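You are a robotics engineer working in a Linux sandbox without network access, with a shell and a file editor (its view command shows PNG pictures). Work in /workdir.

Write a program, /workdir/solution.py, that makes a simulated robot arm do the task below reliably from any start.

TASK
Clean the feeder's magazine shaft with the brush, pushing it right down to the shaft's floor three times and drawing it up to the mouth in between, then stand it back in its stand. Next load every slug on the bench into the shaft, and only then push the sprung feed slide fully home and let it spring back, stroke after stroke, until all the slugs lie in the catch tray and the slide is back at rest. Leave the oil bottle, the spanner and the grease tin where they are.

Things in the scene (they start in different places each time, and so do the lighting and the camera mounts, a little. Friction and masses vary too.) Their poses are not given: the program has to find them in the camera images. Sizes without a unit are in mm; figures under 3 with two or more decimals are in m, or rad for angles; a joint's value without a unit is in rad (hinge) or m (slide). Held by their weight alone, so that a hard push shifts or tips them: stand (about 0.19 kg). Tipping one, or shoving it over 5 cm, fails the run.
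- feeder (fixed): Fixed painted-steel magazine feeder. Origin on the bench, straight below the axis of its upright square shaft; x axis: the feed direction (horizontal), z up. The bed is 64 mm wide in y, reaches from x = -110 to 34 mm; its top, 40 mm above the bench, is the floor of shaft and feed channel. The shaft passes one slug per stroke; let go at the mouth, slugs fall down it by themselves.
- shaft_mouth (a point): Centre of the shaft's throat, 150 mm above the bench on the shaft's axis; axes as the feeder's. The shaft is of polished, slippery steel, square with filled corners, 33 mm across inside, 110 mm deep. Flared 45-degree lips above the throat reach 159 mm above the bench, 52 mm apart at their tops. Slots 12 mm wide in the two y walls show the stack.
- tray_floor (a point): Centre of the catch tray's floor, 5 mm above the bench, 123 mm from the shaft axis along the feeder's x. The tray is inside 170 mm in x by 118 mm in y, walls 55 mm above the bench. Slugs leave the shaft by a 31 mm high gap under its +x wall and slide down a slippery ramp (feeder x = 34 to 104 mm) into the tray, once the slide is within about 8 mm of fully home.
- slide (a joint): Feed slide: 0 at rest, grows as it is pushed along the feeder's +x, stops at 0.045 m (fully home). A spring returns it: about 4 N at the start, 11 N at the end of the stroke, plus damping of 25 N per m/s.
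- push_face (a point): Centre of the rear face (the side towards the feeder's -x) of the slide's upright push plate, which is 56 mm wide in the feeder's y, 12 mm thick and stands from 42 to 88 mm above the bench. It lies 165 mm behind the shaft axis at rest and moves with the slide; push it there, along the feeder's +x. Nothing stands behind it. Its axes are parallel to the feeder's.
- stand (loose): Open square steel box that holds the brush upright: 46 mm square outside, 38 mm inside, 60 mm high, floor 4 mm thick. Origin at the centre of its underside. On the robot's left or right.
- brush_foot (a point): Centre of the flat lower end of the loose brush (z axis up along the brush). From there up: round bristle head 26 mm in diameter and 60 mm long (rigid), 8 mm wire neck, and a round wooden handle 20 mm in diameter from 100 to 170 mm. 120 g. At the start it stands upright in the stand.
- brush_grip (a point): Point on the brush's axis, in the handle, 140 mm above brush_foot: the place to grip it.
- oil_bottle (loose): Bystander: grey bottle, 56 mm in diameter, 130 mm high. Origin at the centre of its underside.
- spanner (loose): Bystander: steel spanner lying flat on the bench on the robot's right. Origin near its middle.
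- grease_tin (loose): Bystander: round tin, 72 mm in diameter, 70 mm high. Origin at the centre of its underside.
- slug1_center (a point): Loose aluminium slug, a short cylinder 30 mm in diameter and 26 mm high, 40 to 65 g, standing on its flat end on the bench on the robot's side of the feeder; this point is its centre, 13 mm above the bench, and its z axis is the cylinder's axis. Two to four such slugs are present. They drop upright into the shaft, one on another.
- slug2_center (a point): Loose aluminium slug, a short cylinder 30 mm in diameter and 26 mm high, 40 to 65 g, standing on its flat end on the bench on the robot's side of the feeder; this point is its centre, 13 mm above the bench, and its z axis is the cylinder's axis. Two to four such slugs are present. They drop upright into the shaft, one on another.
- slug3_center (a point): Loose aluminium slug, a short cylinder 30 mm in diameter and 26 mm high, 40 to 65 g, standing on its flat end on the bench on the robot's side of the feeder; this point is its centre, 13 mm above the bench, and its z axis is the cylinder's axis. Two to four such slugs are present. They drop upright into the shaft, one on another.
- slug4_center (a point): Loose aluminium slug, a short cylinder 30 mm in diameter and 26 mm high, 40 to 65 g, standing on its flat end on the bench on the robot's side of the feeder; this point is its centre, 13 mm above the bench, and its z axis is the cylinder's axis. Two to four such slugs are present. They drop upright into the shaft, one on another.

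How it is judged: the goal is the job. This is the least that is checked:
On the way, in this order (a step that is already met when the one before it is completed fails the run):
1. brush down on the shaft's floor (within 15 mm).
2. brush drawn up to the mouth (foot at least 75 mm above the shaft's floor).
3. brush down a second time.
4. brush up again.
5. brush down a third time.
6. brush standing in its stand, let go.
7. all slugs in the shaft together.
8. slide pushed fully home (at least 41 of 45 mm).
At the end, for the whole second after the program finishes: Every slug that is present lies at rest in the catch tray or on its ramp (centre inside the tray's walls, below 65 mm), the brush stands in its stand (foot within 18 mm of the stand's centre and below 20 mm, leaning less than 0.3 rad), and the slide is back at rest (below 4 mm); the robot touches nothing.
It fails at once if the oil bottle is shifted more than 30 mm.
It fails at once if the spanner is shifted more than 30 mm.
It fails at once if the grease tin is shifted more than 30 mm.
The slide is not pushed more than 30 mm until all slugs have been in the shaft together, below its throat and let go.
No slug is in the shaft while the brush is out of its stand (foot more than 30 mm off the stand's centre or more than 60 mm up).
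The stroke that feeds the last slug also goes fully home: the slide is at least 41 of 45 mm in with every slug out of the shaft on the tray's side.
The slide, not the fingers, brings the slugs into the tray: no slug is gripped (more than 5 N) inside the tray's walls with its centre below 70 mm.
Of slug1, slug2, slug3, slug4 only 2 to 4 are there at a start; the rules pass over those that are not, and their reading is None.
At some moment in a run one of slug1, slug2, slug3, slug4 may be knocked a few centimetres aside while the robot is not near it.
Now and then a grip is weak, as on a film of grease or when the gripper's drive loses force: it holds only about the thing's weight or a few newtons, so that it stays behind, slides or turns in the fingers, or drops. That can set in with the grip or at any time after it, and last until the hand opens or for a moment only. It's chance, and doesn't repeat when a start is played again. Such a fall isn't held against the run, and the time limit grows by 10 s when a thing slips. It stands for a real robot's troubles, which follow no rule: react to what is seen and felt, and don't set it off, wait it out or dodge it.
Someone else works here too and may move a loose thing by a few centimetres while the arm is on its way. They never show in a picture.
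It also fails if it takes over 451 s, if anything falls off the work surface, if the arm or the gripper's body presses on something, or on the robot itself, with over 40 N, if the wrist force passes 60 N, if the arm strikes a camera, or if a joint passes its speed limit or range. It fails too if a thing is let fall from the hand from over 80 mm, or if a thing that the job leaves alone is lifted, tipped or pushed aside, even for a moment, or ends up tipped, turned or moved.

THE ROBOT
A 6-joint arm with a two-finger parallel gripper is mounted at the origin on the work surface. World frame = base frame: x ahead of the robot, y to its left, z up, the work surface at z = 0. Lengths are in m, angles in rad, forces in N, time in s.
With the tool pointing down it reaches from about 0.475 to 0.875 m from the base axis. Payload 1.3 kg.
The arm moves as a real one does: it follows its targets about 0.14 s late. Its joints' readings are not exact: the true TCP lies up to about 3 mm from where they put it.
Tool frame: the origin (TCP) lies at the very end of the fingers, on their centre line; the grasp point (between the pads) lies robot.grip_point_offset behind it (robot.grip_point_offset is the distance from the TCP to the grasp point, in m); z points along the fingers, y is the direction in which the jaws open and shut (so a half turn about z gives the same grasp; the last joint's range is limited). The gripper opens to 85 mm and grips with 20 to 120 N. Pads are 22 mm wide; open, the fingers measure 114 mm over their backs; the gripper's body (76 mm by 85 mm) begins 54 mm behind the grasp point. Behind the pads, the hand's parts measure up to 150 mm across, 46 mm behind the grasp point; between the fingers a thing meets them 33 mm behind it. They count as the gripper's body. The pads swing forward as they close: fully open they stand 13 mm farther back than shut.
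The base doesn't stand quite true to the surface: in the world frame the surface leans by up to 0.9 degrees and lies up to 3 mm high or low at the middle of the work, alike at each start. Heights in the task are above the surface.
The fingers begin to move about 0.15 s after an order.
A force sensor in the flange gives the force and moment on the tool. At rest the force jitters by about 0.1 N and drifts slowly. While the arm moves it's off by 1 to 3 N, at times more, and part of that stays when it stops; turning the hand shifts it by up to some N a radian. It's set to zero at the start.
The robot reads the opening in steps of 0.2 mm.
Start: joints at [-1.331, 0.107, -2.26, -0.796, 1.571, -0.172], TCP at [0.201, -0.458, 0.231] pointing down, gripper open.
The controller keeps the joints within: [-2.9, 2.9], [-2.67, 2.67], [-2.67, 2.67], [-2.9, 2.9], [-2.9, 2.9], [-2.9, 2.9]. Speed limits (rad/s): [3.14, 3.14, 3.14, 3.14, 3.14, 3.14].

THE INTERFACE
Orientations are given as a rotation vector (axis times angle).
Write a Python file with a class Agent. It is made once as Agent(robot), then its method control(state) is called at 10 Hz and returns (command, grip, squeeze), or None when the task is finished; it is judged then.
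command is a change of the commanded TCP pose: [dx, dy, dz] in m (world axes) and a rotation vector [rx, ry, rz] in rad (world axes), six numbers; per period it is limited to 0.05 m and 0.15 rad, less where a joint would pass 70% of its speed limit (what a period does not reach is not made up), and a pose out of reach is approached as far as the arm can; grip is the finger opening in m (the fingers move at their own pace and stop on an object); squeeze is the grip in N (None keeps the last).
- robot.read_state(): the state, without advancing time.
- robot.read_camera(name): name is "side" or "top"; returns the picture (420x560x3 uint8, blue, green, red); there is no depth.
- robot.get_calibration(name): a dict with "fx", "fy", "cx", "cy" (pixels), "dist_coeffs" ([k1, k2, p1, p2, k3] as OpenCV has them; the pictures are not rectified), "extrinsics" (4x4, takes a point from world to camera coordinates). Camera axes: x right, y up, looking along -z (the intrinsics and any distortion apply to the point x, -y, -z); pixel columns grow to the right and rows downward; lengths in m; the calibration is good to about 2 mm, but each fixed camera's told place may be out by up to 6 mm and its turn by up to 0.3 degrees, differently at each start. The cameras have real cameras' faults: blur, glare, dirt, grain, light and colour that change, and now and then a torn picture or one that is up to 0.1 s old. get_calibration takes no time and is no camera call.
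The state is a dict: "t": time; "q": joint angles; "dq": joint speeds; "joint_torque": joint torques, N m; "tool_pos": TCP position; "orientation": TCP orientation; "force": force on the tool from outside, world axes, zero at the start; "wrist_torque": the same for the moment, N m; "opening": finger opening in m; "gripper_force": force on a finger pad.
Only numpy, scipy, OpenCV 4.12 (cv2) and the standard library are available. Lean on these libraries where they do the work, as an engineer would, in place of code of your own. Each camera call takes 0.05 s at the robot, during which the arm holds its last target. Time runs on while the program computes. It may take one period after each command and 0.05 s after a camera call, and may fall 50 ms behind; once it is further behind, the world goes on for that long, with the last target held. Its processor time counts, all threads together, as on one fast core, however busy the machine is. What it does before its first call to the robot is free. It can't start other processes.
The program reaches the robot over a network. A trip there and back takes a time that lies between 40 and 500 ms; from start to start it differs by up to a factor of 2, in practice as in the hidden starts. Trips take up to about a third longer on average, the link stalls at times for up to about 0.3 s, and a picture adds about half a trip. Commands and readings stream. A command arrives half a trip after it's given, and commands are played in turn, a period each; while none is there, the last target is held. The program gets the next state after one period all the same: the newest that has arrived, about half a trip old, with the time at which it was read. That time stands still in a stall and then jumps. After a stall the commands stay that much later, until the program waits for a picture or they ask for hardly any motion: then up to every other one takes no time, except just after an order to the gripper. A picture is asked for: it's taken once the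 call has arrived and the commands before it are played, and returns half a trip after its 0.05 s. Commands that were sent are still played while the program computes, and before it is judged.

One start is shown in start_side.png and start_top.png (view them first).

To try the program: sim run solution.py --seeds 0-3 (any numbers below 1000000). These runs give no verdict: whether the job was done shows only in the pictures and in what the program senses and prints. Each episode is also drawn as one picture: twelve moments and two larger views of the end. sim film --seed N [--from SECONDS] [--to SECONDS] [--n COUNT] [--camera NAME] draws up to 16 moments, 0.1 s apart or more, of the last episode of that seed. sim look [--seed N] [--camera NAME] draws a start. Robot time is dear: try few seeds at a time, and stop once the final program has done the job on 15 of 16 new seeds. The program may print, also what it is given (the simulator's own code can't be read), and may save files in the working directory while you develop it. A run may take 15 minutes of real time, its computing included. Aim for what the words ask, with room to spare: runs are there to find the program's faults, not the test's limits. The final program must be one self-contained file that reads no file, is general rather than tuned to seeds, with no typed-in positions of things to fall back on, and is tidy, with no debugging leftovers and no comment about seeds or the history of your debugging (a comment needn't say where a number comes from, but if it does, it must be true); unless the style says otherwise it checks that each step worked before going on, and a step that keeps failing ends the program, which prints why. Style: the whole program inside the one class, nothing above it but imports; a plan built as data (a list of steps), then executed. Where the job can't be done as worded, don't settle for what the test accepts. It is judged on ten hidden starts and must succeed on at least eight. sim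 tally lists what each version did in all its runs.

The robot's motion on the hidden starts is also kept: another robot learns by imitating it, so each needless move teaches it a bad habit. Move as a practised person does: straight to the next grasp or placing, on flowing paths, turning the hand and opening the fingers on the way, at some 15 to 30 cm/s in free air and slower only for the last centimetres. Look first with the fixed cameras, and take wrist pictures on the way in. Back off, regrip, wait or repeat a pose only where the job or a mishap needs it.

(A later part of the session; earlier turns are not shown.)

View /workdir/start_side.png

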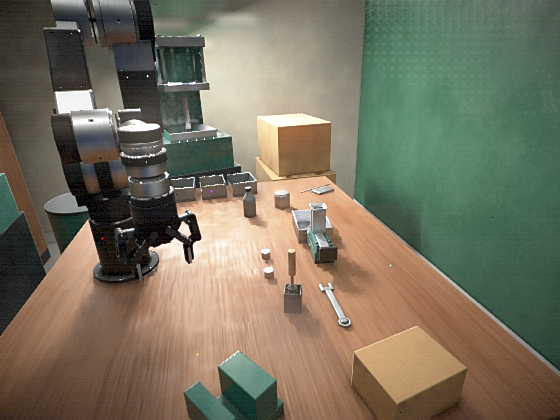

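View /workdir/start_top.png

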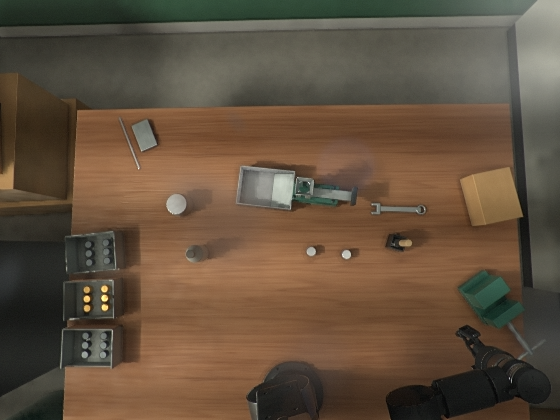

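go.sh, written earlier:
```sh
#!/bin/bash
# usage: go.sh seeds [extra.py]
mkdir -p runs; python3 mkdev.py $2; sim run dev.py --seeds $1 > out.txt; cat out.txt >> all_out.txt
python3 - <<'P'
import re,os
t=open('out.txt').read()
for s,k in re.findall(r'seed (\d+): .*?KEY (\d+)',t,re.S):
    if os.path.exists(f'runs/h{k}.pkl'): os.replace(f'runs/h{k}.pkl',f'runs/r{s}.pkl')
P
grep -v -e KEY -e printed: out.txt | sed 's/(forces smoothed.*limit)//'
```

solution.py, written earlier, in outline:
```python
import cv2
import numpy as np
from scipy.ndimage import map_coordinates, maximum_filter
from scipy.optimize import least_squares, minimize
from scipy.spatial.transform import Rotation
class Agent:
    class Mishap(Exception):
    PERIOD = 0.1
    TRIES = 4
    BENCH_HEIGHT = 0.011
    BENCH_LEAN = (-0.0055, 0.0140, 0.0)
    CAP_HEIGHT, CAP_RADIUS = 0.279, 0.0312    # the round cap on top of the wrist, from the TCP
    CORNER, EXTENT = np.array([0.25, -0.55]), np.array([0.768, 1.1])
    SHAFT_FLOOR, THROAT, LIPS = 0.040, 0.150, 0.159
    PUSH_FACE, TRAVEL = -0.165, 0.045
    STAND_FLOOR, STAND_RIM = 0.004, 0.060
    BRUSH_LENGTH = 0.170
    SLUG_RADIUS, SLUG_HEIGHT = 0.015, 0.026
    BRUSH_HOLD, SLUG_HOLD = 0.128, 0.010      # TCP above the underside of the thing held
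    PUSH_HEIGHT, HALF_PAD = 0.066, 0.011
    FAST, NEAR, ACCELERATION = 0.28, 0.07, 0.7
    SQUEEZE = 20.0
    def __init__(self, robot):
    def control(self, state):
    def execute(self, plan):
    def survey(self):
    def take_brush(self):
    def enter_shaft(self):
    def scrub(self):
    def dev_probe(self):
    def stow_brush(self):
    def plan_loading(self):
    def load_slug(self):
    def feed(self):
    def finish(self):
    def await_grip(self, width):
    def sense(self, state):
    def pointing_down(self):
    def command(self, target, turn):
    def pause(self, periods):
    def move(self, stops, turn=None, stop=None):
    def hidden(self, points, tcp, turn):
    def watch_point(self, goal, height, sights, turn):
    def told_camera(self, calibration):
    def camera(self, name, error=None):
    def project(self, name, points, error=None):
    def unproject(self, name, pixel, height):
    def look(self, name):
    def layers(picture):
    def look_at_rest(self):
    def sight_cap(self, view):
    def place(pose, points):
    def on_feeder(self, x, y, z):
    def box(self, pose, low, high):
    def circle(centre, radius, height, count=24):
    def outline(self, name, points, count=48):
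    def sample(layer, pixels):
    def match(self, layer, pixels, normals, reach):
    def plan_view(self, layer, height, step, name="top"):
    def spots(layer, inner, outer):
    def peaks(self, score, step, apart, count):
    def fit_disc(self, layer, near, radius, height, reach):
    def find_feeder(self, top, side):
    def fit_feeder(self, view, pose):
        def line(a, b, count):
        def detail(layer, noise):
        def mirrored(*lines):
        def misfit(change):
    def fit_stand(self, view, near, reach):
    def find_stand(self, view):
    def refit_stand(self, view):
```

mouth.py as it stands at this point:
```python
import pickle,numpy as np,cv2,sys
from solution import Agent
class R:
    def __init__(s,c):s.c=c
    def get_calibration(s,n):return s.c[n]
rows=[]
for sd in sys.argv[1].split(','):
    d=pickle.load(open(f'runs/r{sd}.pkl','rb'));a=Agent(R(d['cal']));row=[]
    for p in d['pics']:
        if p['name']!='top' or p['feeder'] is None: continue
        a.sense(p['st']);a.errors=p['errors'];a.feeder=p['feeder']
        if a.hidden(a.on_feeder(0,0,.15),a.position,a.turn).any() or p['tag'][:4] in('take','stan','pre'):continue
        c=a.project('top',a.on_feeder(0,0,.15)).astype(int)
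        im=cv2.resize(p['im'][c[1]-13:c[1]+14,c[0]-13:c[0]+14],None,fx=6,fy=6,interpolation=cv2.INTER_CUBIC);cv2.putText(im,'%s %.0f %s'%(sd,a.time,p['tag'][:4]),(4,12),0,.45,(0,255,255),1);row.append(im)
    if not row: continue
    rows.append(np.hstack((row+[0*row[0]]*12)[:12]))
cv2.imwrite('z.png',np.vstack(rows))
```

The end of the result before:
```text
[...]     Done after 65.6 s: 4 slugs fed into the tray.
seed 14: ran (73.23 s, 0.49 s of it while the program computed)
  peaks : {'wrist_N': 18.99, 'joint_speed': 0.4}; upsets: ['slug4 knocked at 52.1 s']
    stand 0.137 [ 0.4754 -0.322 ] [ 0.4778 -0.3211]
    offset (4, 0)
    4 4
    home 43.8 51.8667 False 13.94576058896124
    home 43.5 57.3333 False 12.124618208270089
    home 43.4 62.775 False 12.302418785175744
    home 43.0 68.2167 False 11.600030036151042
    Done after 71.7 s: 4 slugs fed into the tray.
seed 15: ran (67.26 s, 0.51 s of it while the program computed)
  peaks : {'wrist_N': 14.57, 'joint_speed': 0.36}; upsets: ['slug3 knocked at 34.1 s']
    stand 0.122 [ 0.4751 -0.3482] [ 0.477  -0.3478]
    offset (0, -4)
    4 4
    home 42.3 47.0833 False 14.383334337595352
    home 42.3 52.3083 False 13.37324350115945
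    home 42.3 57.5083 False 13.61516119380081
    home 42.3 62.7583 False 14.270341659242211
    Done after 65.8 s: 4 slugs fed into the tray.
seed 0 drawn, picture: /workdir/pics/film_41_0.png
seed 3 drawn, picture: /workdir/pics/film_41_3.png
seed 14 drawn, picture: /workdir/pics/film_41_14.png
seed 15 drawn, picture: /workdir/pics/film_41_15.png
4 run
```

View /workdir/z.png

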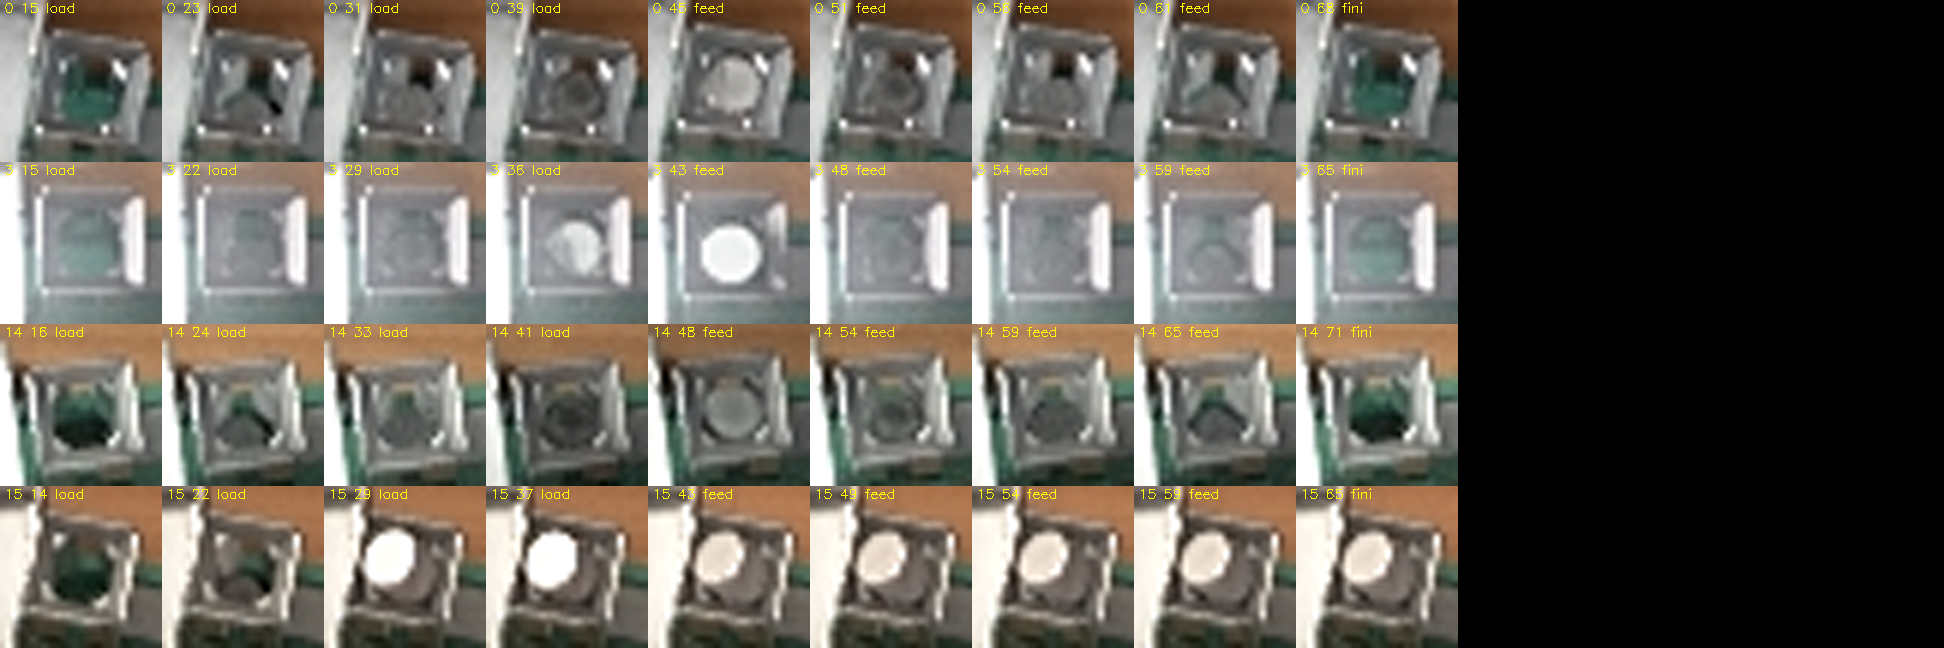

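```bash
cd /workdir; cat > x_slip.py <<'E'
class Agent(Logged):
    SLUG_HOLD=.012
    def sense(s,st):
        super().sense(st);s.tq=st['wrist_torque']
    def execute(s,plan):
        return super().execute(plan[:3]+[('slip',s.slip),plan[-2],('slugs',s.sl)])
    def slip(s):
        h=s.brush_hold
        yield from s.move([(s.on_feeder(0,-.001,h+.045),.15,0)]);yield from s.pause(5);f0=s.force
        m=[0]
        def g(): m[0]=max(m[0],np.linalg.norm(s.force-f0));return m[0]>42
        yield from s.move([(s.on_feeder(0,-.001,h+.033),.005,0)],stop=g);yield from s.pause(5)
        print('slip force',m[0],s.force-f0,s.position[2]-h,s.pad_force);s.brush_hold=s.position[2]-.04
    def sl(s):
      for k in range(2):
        slug=max(s.slugs,key=lambda p:p[1]*(1-2*k)-10*(s.feeder_distance(p)<.08));s.grip=.056
        yield from s.move([((*s.target[:2],.22),.2,.02),((*slug,.2),.28,.03),((*slug,.06),.28,0)]) if 0 else s.move([((*s.target[:2],.22),.2,.02),((*slug+[0,.09*np.sign(slug[1])],.21),.28,0)])
        top=yield from s.look_at_rest();slug=min(s.find_slugs(top),key=lambda p:np.linalg.norm(p-slug));pix=s.project('top',(*slug,.026))
        yield from s.move([((*slug,.2),.28,.03),((*slug,.04),.28,0),((*slug,s.SLUG_HOLD),.08,0)]);s.grip=0
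        yield from s.look_at_rest();yield from s.await_grip(.03);held=s.position[:2].copy()
        yield from s.move([((*slug,.21),.28,.04),(s.on_feeder(0,0,.21),.28,.02),(s.on_feeder(0,0,.1525+s.SLUG_HOLD),.1,0)])
        yield from s.look_at_rest();c=s.target.copy();off=s.unproject('top',pix,.026)-held
        for ax in (0,1):
            r=[]
            for sg in (1,-1):
                d=np.zeros(3);d[ax]=sg
                if sg==1 and ax==0:t0=s.tq
                yield from s.move([(c+d*.008,.003,0)],stop=lambda:(s.tq-t0)@np.cross([0,0,1],d)>.15)
                r.append((s.position-c)@d-((s.tq-t0)@np.cross([0,0,1],d))/1000)
                yield from s.move([(c,.03,0)]);yield from s.pause(5)
            c[ax]+=(r[0]-r[1])/2;print('  probe',ax,np.round(r,4))
        print('SLUG',slug.round(3),'true-vision',((c[:2]-s.feeder[:2])*1e3).round(1),'inhand',(off*1e3).round(1))
        yield from s.move([(c,.03,0)]);yield from s.move([(c-[0,0,.0055],.02,0)]);yield from s.pause(5);print('  seated',s.force.round(1),s.tq-t0);s.grip=.056;yield from s.pause(5)
      raise SystemError
E
./go.sh 0,2,16,19 x_slip.py
```

```text
seed 0: ran (64.55 s, 0.82 s of it while the program computed)
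  peaks : {'wrist_N': 36.57, 'joint_speed': 0.35}
    stand 0.117 [0.4779 0.3553] [0.4761 0.3591]
    watch [-0.014  0.014]
    stand 0.103 [0.4698 0.3569] [0.4683 0.3605]
    inhand [ 0.     -0.0006]
    slip force 25.19099426196359 [-9.82257065  2.66196551 34.52951348] 0.04320397771731366 32.93691784143448
    watch [0.014 0.014]
    restand 0.32683915 [0.4698 0.3566]
      probe 0 [ 0.0017 -0.0004]
      probe 1 [-0.0001  0.0011]
    SLUG [0.456 0.176] true-vision [ 0.5 -1. ] inhand [-0.7  0.1]
      seated [11.3 -2.   0.3] [ 0.05357298 -1.14032845  0.00684798]
      probe 0 [0.0058 0.0004]
      probe 1 [0.0035 0.0029]
    SLUG [ 0.453 -0.17 ] true-vision [2.6 0.3] inhand [-0.2  0.4]
      seated [ 4.1 -2.4 -0.5] [-0.01568274  0.00944459  0.00098868]
seed 2: ran (74.03 s, 0.82 s of it while the program computed)
  peaks : {'wrist_N': 27.67, 'joint_speed': 0.38}; upsets: ['slug1 was moved 19 mm at 46.9 s', 'slug4 knocked at 53.3 s']
    stand 0.225 [0.4623 0.3377] [0.4622 0.3406]
    watch [-0.025  0.025]
    stand 0.195 [0.4595 0.3381] [0.459 0.341]
    inhand [-0.0002 -0.0003]
    slip force 18.414080961467693 [-10.12856051   1.2221361   26.71396435] 0.039719202355984196 31.512019336223602
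    watch [ 0.046 -0.019]
    restand 0.56993616 [0.4584 0.3381]
      probe 0 [0.0034 0.0032]
      probe 1 [0.0032 0.0032]
    SLUG [0.435 0.157] true-vision [-0.1 -0.2] inhand [-0.5  0.4]
      seated [-0.9 -1.1  0.2] [-0.01236028  0.00160241  0.0111241 ]
    48.4 s, slugs: the fingers closed to 8 mm
      probe 0 [0.0033 0.0035]
      probe 1 [0.0022 0.0046]
    SLUG [0.472 0.057] true-vision [-0.2 -1.2] inhand [-0.4  0.3]
      seated [-1.  -0.5 -0.4] [-0.00445012  0.00615711 -0.0038778 ]
    Traceback (most recent call last):
      File "/workdir/dev.py", line 588, in control
        try: c=super().control(st)
               ~~~~~~~~~~~~~~~^^^^
      File "/workdir/dev.py", line 73, in control
        command = next(self.commands, None)
      File "/workdir/dev.py", line 83, in execute
        plan[:0] = (yield from step()) or []
                    ^^^^^^^^^^^^^^^^^
      File "/workdir/dev.py", line 599, in g
        s.tag=n;r=yield from f()
                  ^^^^^^^^^^^^^^
      File "/workdir/dev.py", line 622, in sl
        top=yield from s.look_at_rest();slug=min(s.find_slugs(top),key=lambda p:np.linalg.norm(p-slug));pix=s.project('top',(*slug,.026))
                                             ~~~^^^^^^^^^^^^^^^^^^^^^^^^^^^^^^^^^^^^^^^^^^^^^^^^^^^^^^^
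    ValueError: min() iterable argument is empty
seed 16: ran (72.8 s, 0.75 s of it while the program computed)
  peaks : {'wrist_N': 25.58, 'joint_speed': 0.35}; upsets: ['slug1 was moved 20 mm at 3.5 s']
    stand 0.101 [0.4356 0.3425] [0.4388 0.346 ]
    watch [-0.014  0.014]
    stand 0.089 [0.4417 0.3491] [0.4466 0.3523]
    inhand [-0.     -0.0004]
    slip force 14.544022833411143 [-8.48505313  1.59307705 25.1184914 ] 0.03968661980864788 28.407934606075287
    watch [0.014 0.014]
    restand 0.48317596 [0.4406 0.3482]
      probe 0 [0.0031 0.0027]
      probe 1 [0.0032 0.0028]
    SLUG [0.458 0.15 ] true-vision [ 0.2 -0.3] inhand [-0.8  0.6]
      seated [-2.6  0.2  0.4] [0.0012879  0.00854603 0.00070374]
      probe 0 [0.0037 0.005 ]
      probe 1 [0.0067 0.0052]
    SLUG [ 0.458 -0.171] true-vision [-0.6  0.6] inhand [-0.3  0.6]
      seated [-2.7 -0.4  0.2] [-0.01500635 -0.00113627  0.0046234 ]
seed 19: ran (64.16 s, 0.78 s of it while the program computed)
  peaks : {'wrist_N': 49.92, 'joint_speed': 0.39}; upsets: ['slug4 knocked at 12.3 s']
    stand 0.192 [ 0.4646 -0.3113] [ 0.4663 -0.3097]
    watch [-0.032 -0.013]
    stand 0.136 [ 0.4597 -0.3152] [ 0.4614 -0.3126]
    inhand [-0.0009  0.0003]
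    slip force 42.04805884946522 [-20.24945207   2.0385585   46.74290328] 0.04491245271121963 49.565956592559814
    watch [ 0.032 -0.013]
    restand 0.4820472 [ 0.4592 -0.3144]
      probe 0 [0.0036 0.0028]
      probe 1 [0.003  0.0036]
    SLUG [0.428 0.154] true-vision [ 0.3 -0.3] inhand [-0.9 -0.1]
      seated [ 0.7  0.2 -0.6] [-0.01197688 -0.00832059 -0.00702085]
      probe 0 [0.0035 0.0029]
      probe 1 [0.0044 0.0021]
    SLUG [ 0.451 -0.156] true-vision [0.2 1.2] inhand [-0.3  0.3]
      seated [ 1.1  0.1 -0.7] [0.00746954 0.00487122 0.00298481]
seed 0 drawn, picture: /workdir/pics/film_45_0.png
seed 2 drawn, picture: /workdir/pics/film_45_2.png
seed 16 drawn, picture: /workdir/pics/film_45_16.png
seed 19 drawn, picture: /workdir/pics/film_45_19.png
4 run
```

```bash
cd /workdir; cat > a5.py <<'E'
import pickle,numpy as np,cv2
from solution import *
class R:
    def __init__(s,c):s.c=c
    def get_calibration(s,n):return s.c[n]
np.set_printoptions(precision=1,suppress=True,linewidth=200)
D={sd:pickle.load(open(f'runs/r{sd}.pkl','rb')) for sd in (0,1,2,3,5,7,8,12,16,19)}
for sd,t,sl in((2,46.9,(.464,-.168)),(8,40.3,(.457,-.158)),(3,3.0,(.459,-.16)),(16,3.5,(.431,-.172))):
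    L=D[sd]['log'];p=np.array([np.interp(t,[l['t'] for l in L],[l['pos'][k] for l in L]) for k in range(3)]);d=p-[*sl,.013];print(sd,d*1e3,np.linalg.norm(d))
truth={0:2.8,2:-.15,16:-.2,19:.25}
def last(sd,tag):return [p for p in D[sd]['pics'] if p['tag'].startswith(tag)][-1]['feeder'][0]
T={sd:last(sd,'slugs')+v/1e3 for sd,v in truth.items()};T.update({sd:last(sd,'load') for sd in (5,7,8,12)});T[1]=.6474
for mode in ('light','red'):
  out=[]
  for sd in T:
    d=D[sd];a=Agent(R(d['cal']));P=d['pics'];a.find_feeder(a.layers(P[0]['im']),a.layers(P[1]['im']));mark=a.project('top',(*a.feeder[:2],.055));S=[];xs=[];rs=[]
    for p in P:
        if p['name']!='top' or p['tag'][:4] in('load','slug','feed','fini','scru'):continue
        a.sense(p['st']);v=a.layers(p['im']);f=cv2.GaussianBlur(p['im'].astype('f4'),(0,0),.6);v['red']=f[...,2]-f[...,0]
        cap=a.position+a.turn.apply([0,0,-a.CAP_HEIGHT]);centre=a.project('top',cap)
        pixels,normals=a.outline('top',a.circle(cap,.0312,cap[2],72),72)
        down, back = (a.project("top", cap * scale) - centre for scale in ([1, 1, 0.8], [0.9, 0.9, 1]))
        free = (normals @ down < 1.0) & (normals @ back < 0.35 * np.linalg.norm(back))
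        sh,rise=a.match(v['light'],pixels[free],normals[free],6);sig=.4 if rise>.25 else 99
        sh2,r2=a.match(v['red'],pixels[free],normals[free],6);rs.append('%.2f/%.0f%s'%(rise,r2,sh2-sh))
        if mode=='red':
            sig=1.2 if rise>.25 else 99
            if r2>20: sh=sh2;sig=.4
        S.append((cap,centre+sh,sig));caps,seen,sg=map(np.array,zip(*S));spread=np.repeat([.003,.002],3)
        a.errors['top']=spread*least_squares(lambda x:np.r_[x,((a.project('top',caps,x*spread)-seen)/sg[:,None]).ravel()],np.zeros(6)).x
        xs.append((T[sd]-a.unproject('top',mark,.055)[0])*1e3)
    print(mode,sd,np.array(xs),*(rs if mode=='red' else []))
E
python3 a5.py; cat > a6.py <<'E'
import pickle,numpy as np,cv2
from solution import *
class R:
    def __init__(s,c):s.c=c
    def get_calibration(s,n):return s.c[n]
np.set_printoptions(precision=1,suppress=True,linewidth=200)
o=[]
for sd in (0,1,2,5,7,8,12,16,19):
    d=pickle.load(open(f'runs/r{sd}.pkl','rb'));a=Agent(R(d['cal']));P=d['pics']
    p=[p for p in P if p['name']=='side' and p['tag'][:3]=='put'][0];a.feeder=p['feeder'];a.sense(p['st']);v=a.layers(p['im'])
    px,n=a.outline('side',a.box(a.feeder,(-.165,-.028,.042),(-.153,.028,.088)));sh,r=a.match(a.layers(P[1]['im'])['light'],px,n,5)
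    foot=a.position[2]-.128
    hp,hn=a.outline('side',np.vstack([a.circle(a.position,.013,z) for z in(foot,foot+.06)]))
    s2,r2=a.match(v['light'],hp+sh,hn,12);print(sd,sh,round(r,2),s2,round(r2,2))
    c=a.project('side',a.on_feeder(0,0,.19)).astype(int);k=5
    im=cv2.resize(p['im'][c[1]-50:c[1]+65,c[0]-30:c[0]+45],None,fx=k,fy=k,interpolation=cv2.INTER_CUBIC)
    for u in np.vstack([px+sh,hp+sh]):cv2.circle(im,tuple(((u-c+[30.5,50.5])*k).astype(int)),1,(0,0,255),-1)
    o.append(im)
o.append(0*o[0]);cv2.imwrite('z.png',np.vstack([np.hstack(o[:5]),np.hstack(o[5:])]))
E
python3 a6.py
```

View /workdir/z.png

```text
2 [ -0.9  -4.4 176. ] 0.1760942895164363
8 [ 13.1 -62.2 158.4] 0.17067127357598094
3 [ -94.9 -145.4  225.4] 0.2845260390629517
16 [-103.8  -75.1  215.9] 0.25110018082604707
light 0 [-1.9  1.9  1.9  2.2  2.5  2.7]
light 2 [-4.4 -1.5  0.8  0.8  1.   1.3]
light 16 [-0.2 -1.6 -1.6 -1.2 -1.2 -1.2]
light 19 [-4.7 -0.2  0.3  0.3  0.3  0.4]
light 5 [ 3.3 -0.4 -0.3  0.7  0.6  0.6]
light 7 [ 0.7 -0.2  0.5  0.4  0.5  0.7]
light 8 [-2.  -0.9 -0.3  0.6  0.7  0.7]
light 12 [ 0.1 -0.2  0.1  0.3  0.4  0.4]
light 1 [7.8 1.4 1.6 0.6]
red 0 [-2.1  0.9  0.9  2.8  3.7  3.7] 0.42/7[ 0.2 -0.1] 0.36/13[-0.5  0. ] 0.21/20[-1.2  0.1] 0.74/49[-0.3 -0.3] 0.48/24[-0.7  0.1] 0.27/24[-1.5  0.2]
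red 2 [-4.4 -2.4  1.4  1.4  1.5  1.6] 0.15/4[0.1 0.4] 0.30/5[-5.4 -5.5] 0.28/25[-1.7  0.2] 0.83/48[-0.1 -0.4] 0.50/47[-1.3  0. ] 0.27/27[-1.8  0. ]
red 16 [1.4 0.2 1.6 1.3 1.3 1.6] 0.32/7[0.  0.2] 0.38/8[-0.2  0.6] 0.21/22[-0.8 -0.4] 0.73/57[-0.8 -0.8] 0.26/10[ 2.1 -4.7] 0.16/21[-0.6 -0.8]
red 19 [-4.7 -0.1  0.3  0.6  0.6  0.7] 0.25/6[0.1 0.2] 0.74/44[0.2 0. ] 0.68/38[0.1 0. ] 0.67/45[-0.6 -0.4] 0.67/40[0.2 0. ] 0.70/38[ 0. -0.]
red 5 [3.3 1.5 0.8 2.  2.  1.7] 0.18/6[0.3 0.2] 0.55/26[ 0.  -0.9] 0.59/40[ 0.1 -0.2] 0.59/47[-1.  -0.9] 0.42/34[ 0.1 -0.5] 0.58/42[ 0.1 -0.2]
red 7 [0.8 0.6 0.7 0.7 0.7 0.8] 0.37/6[ 0.2 -0.1] 0.45/23[-0.1 -0.2] 0.42/33[-1.   0.6] 0.70/46[-0.4 -0.3] 0.59/47[-1.2  0.6] 0.41/33[-1.   0.4]
red 8 [-1.1 -0.9 -0.7  0.8  0.7  0.7] 0.39/5[0.1 0.1] 0.72/35[ 0.1 -0.1] 0.70/35[0. 0.] 0.84/44[-0.5 -0.2] 0.79/35[ 0.  -0.1] 0.71/37[0. 0.]
red 12 [1.3 2.9 3.3 2.9 3.  3.1] 0.42/8[ 0.5 -0.2] 0.40/23[-0.3 -1. ] 0.47/43[-0.3 -1. ] 0.73/59[-0.5 -1.1] 0.49/39[-0.9 -0.8] 0.42/39[-0.3 -1. ]
red 1 [7.8 3.2 3.1 2.6] 0.18/5[ 0.3 -0.4] 0.37/24[-0.2 -0.8] 0.66/48[-0.5 -0.6] 0.69/51[-0.3 -1.1]
0 [-1.2  3.7] 0.4 [ 1.6 -2.5] 0.5
1 [0.3 3.2] 0.35 [ 0.1 -1.6] 0.47
2 [-0.5  1.6] 0.47 [ 1.5 -3. ] 0.41
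5 [-2.8  2.5] 0.4 [ 1.8 -3.4] 0.4
7 [-3.3  2.5] 0.28 [ 2.3 -1.9] 0.4
8 [0.5 3.1] 0.27 [ 0.1 -0.5] 0.4
12 [-3.   2.1] 0.4 [ 0.5 -2.5] 0.53
16 [1.  2.9] 0.41 [-1.3 -3.5] 0.51
19 [-1.7  2.8] 0.53 [1.6 2.1] 0.57
```

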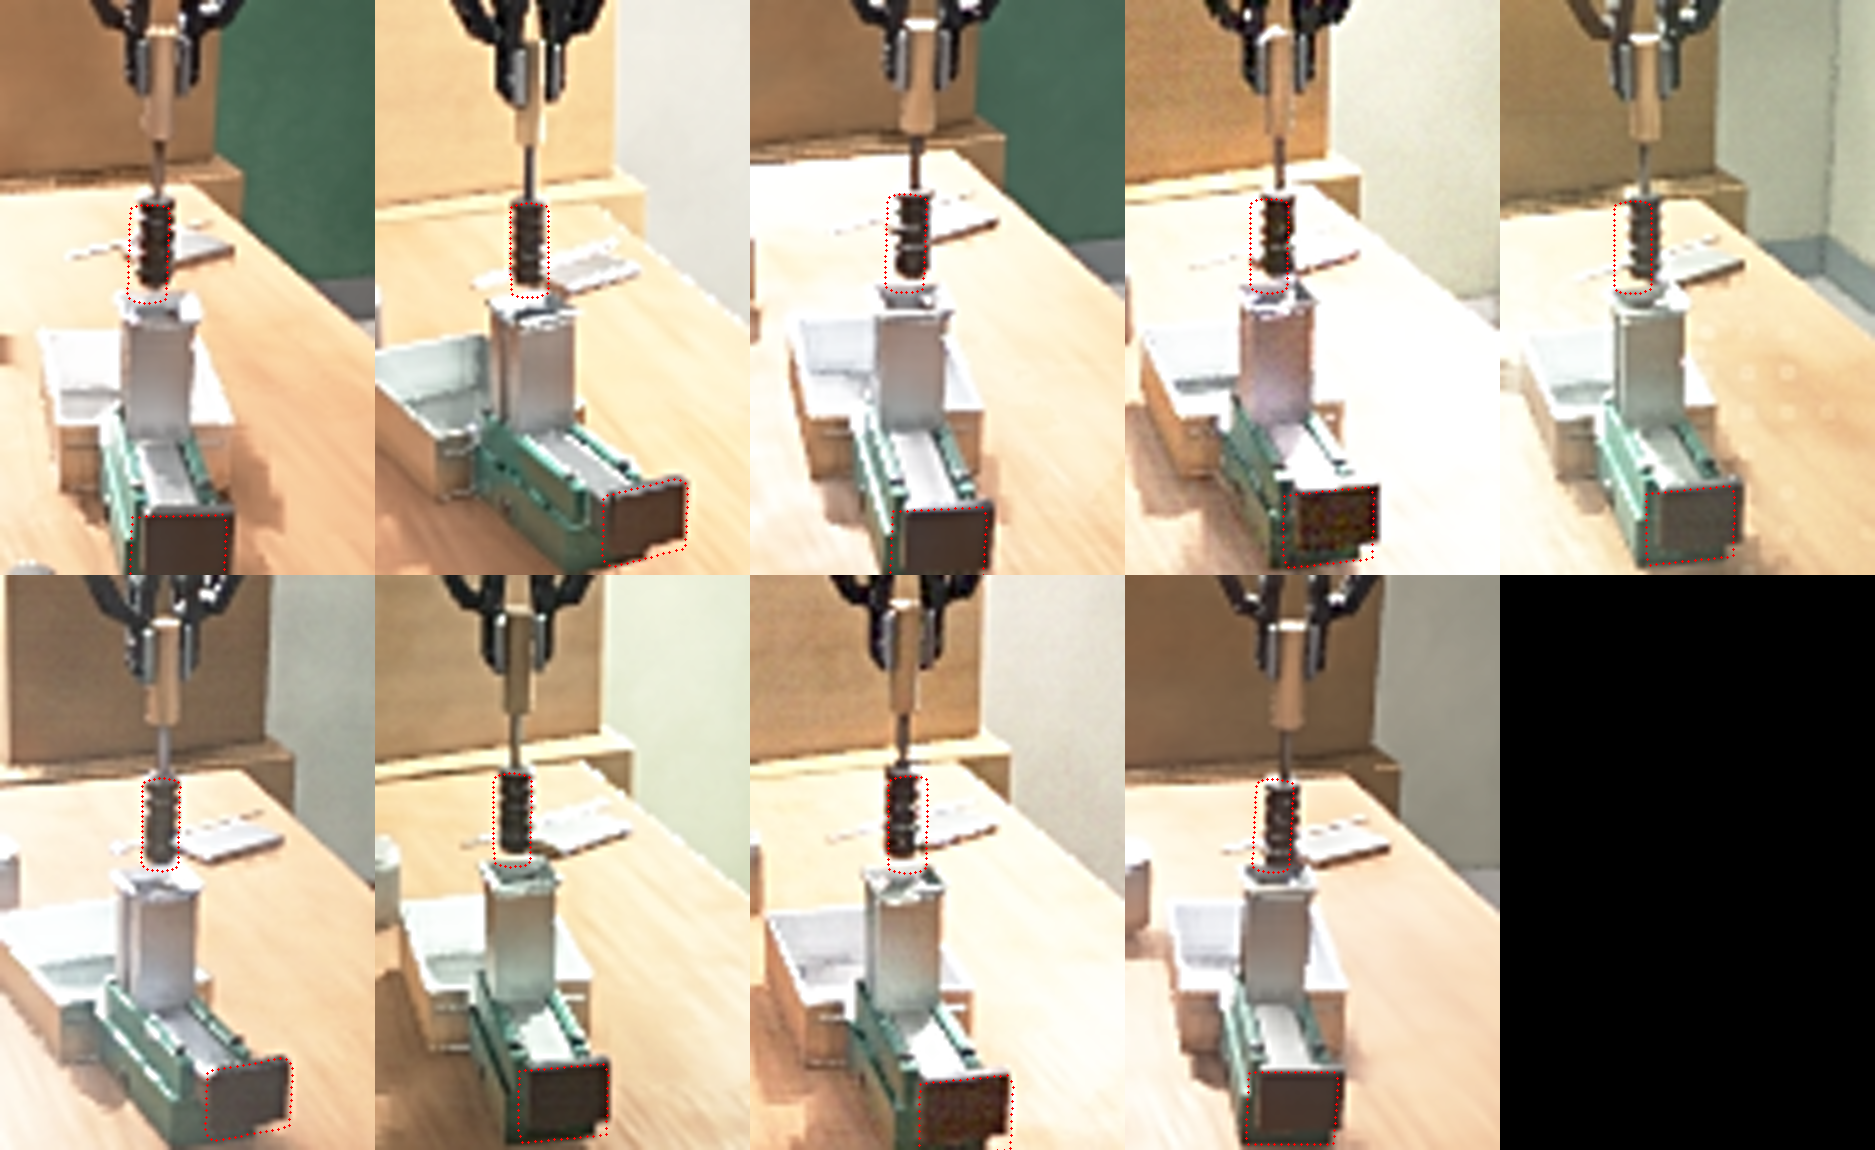

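```bash
cd /workdir; cat > a6.py <<'E'
import pickle,numpy as np,cv2
from solution import *
class R:
    def __init__(s,c):s.c=c
    def get_calibration(s,n):return s.c[n]
np.set_printoptions(precision=1,suppress=True,linewidth=200)
o=[]
for sd in (0,1,2,3,5,7,8,12,16,19):
    d=pickle.load(open(f'runs/r{sd}.pkl','rb'));a=Agent(R(d['cal']));P=d['pics']
    p=[p for p in P if p['name']=='side' and p['tag'][:3]=='put'][0];a.feeder=p['feeder'];a.sense(p['st']);v=a.layers(p['im'])
    px,n=a.outline('side',a.box(a.feeder,(-.165,-.028,.042),(-.165,.028,.088)));sh,r=a.match(v['light'],px,n,5)
    foot=a.position[2]-.128
    res=[]
    hp,hn=a.outline('side',np.vstack([a.circle(a.position,.011,z) for z in(foot+.004,foot+.056)]))
    s2,r2=a.match(v['light'],hp+sh,hn,12)
    # darkness profile: bristles either side of the neck, against the background beside them
    z=foot+np.arange(.11,-.05,-.001);ax=a.project('side',np.c_[np.tile(a.position[:2],(len(z),1)),z])+sh+[s2[0],0]
    S=lambda dx:a.sample(v['light'],ax+[dx,0])
    prof=np.minimum(S(-6)-S(-2.2),S(6)-S(2.2));prof=(S(-6)+S(6)-S(-2.2)-S(2.2))/2
    k=np.r_[-np.ones(15),np.ones(30)*.5];c=np.correlate(prof,k,'valid');top=z[c.argmax()+15]-foot
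    print(sd,sh,round(r,2),s2,round(r2,2),'top',round(top*1e3),round(c.max()/15,2))
    c=a.project('side',a.on_feeder(0,0,.17)).astype(int);k=5
    im=cv2.resize(p['im'][c[1]-50:c[1]+65,c[0]-30:c[0]+45],None,fx=k,fy=k,interpolation=cv2.INTER_CUBIC)
    for u in np.vstack([px+sh,hp+sh+s2]):cv2.circle(im,tuple(((u-c+[30.5,50.5])*k).astype(int)),1,(0,0,255),-1)
    o.append(im)
cv2.imwrite('z.png',np.vstack([np.hstack(o[:5]),np.hstack(o[5:])]))
E
python3 a6.py
```

```text
0 [-1.5  2.7] 0.21 [ 1.9 -1.1] 0.85 top 64 0.91
1 [-0.5  2.2] 0.44 [ 0.6 -0.6] 0.79 top 63 0.79
2 [1.2 0.2] 0.41 [-0.2 -0.2] 0.79 top 60 0.81
Traceback (most recent call last):
  File "/workdir/a6.py", line 10, in <module>
    p=[p for p in P if p['name']=='side' and p['tag'][:3]=='put'][0];a.feeder=p['feeder'];a.sense(p['st']);v=a.layers(p['im'])
      ~~~~~~~~~~~~~~~~~~~~~~~~~~~~~~~~~~~~~~~~~~~~~~~~~~~~~~~~~~~^^^
IndexError: list index out of range
```

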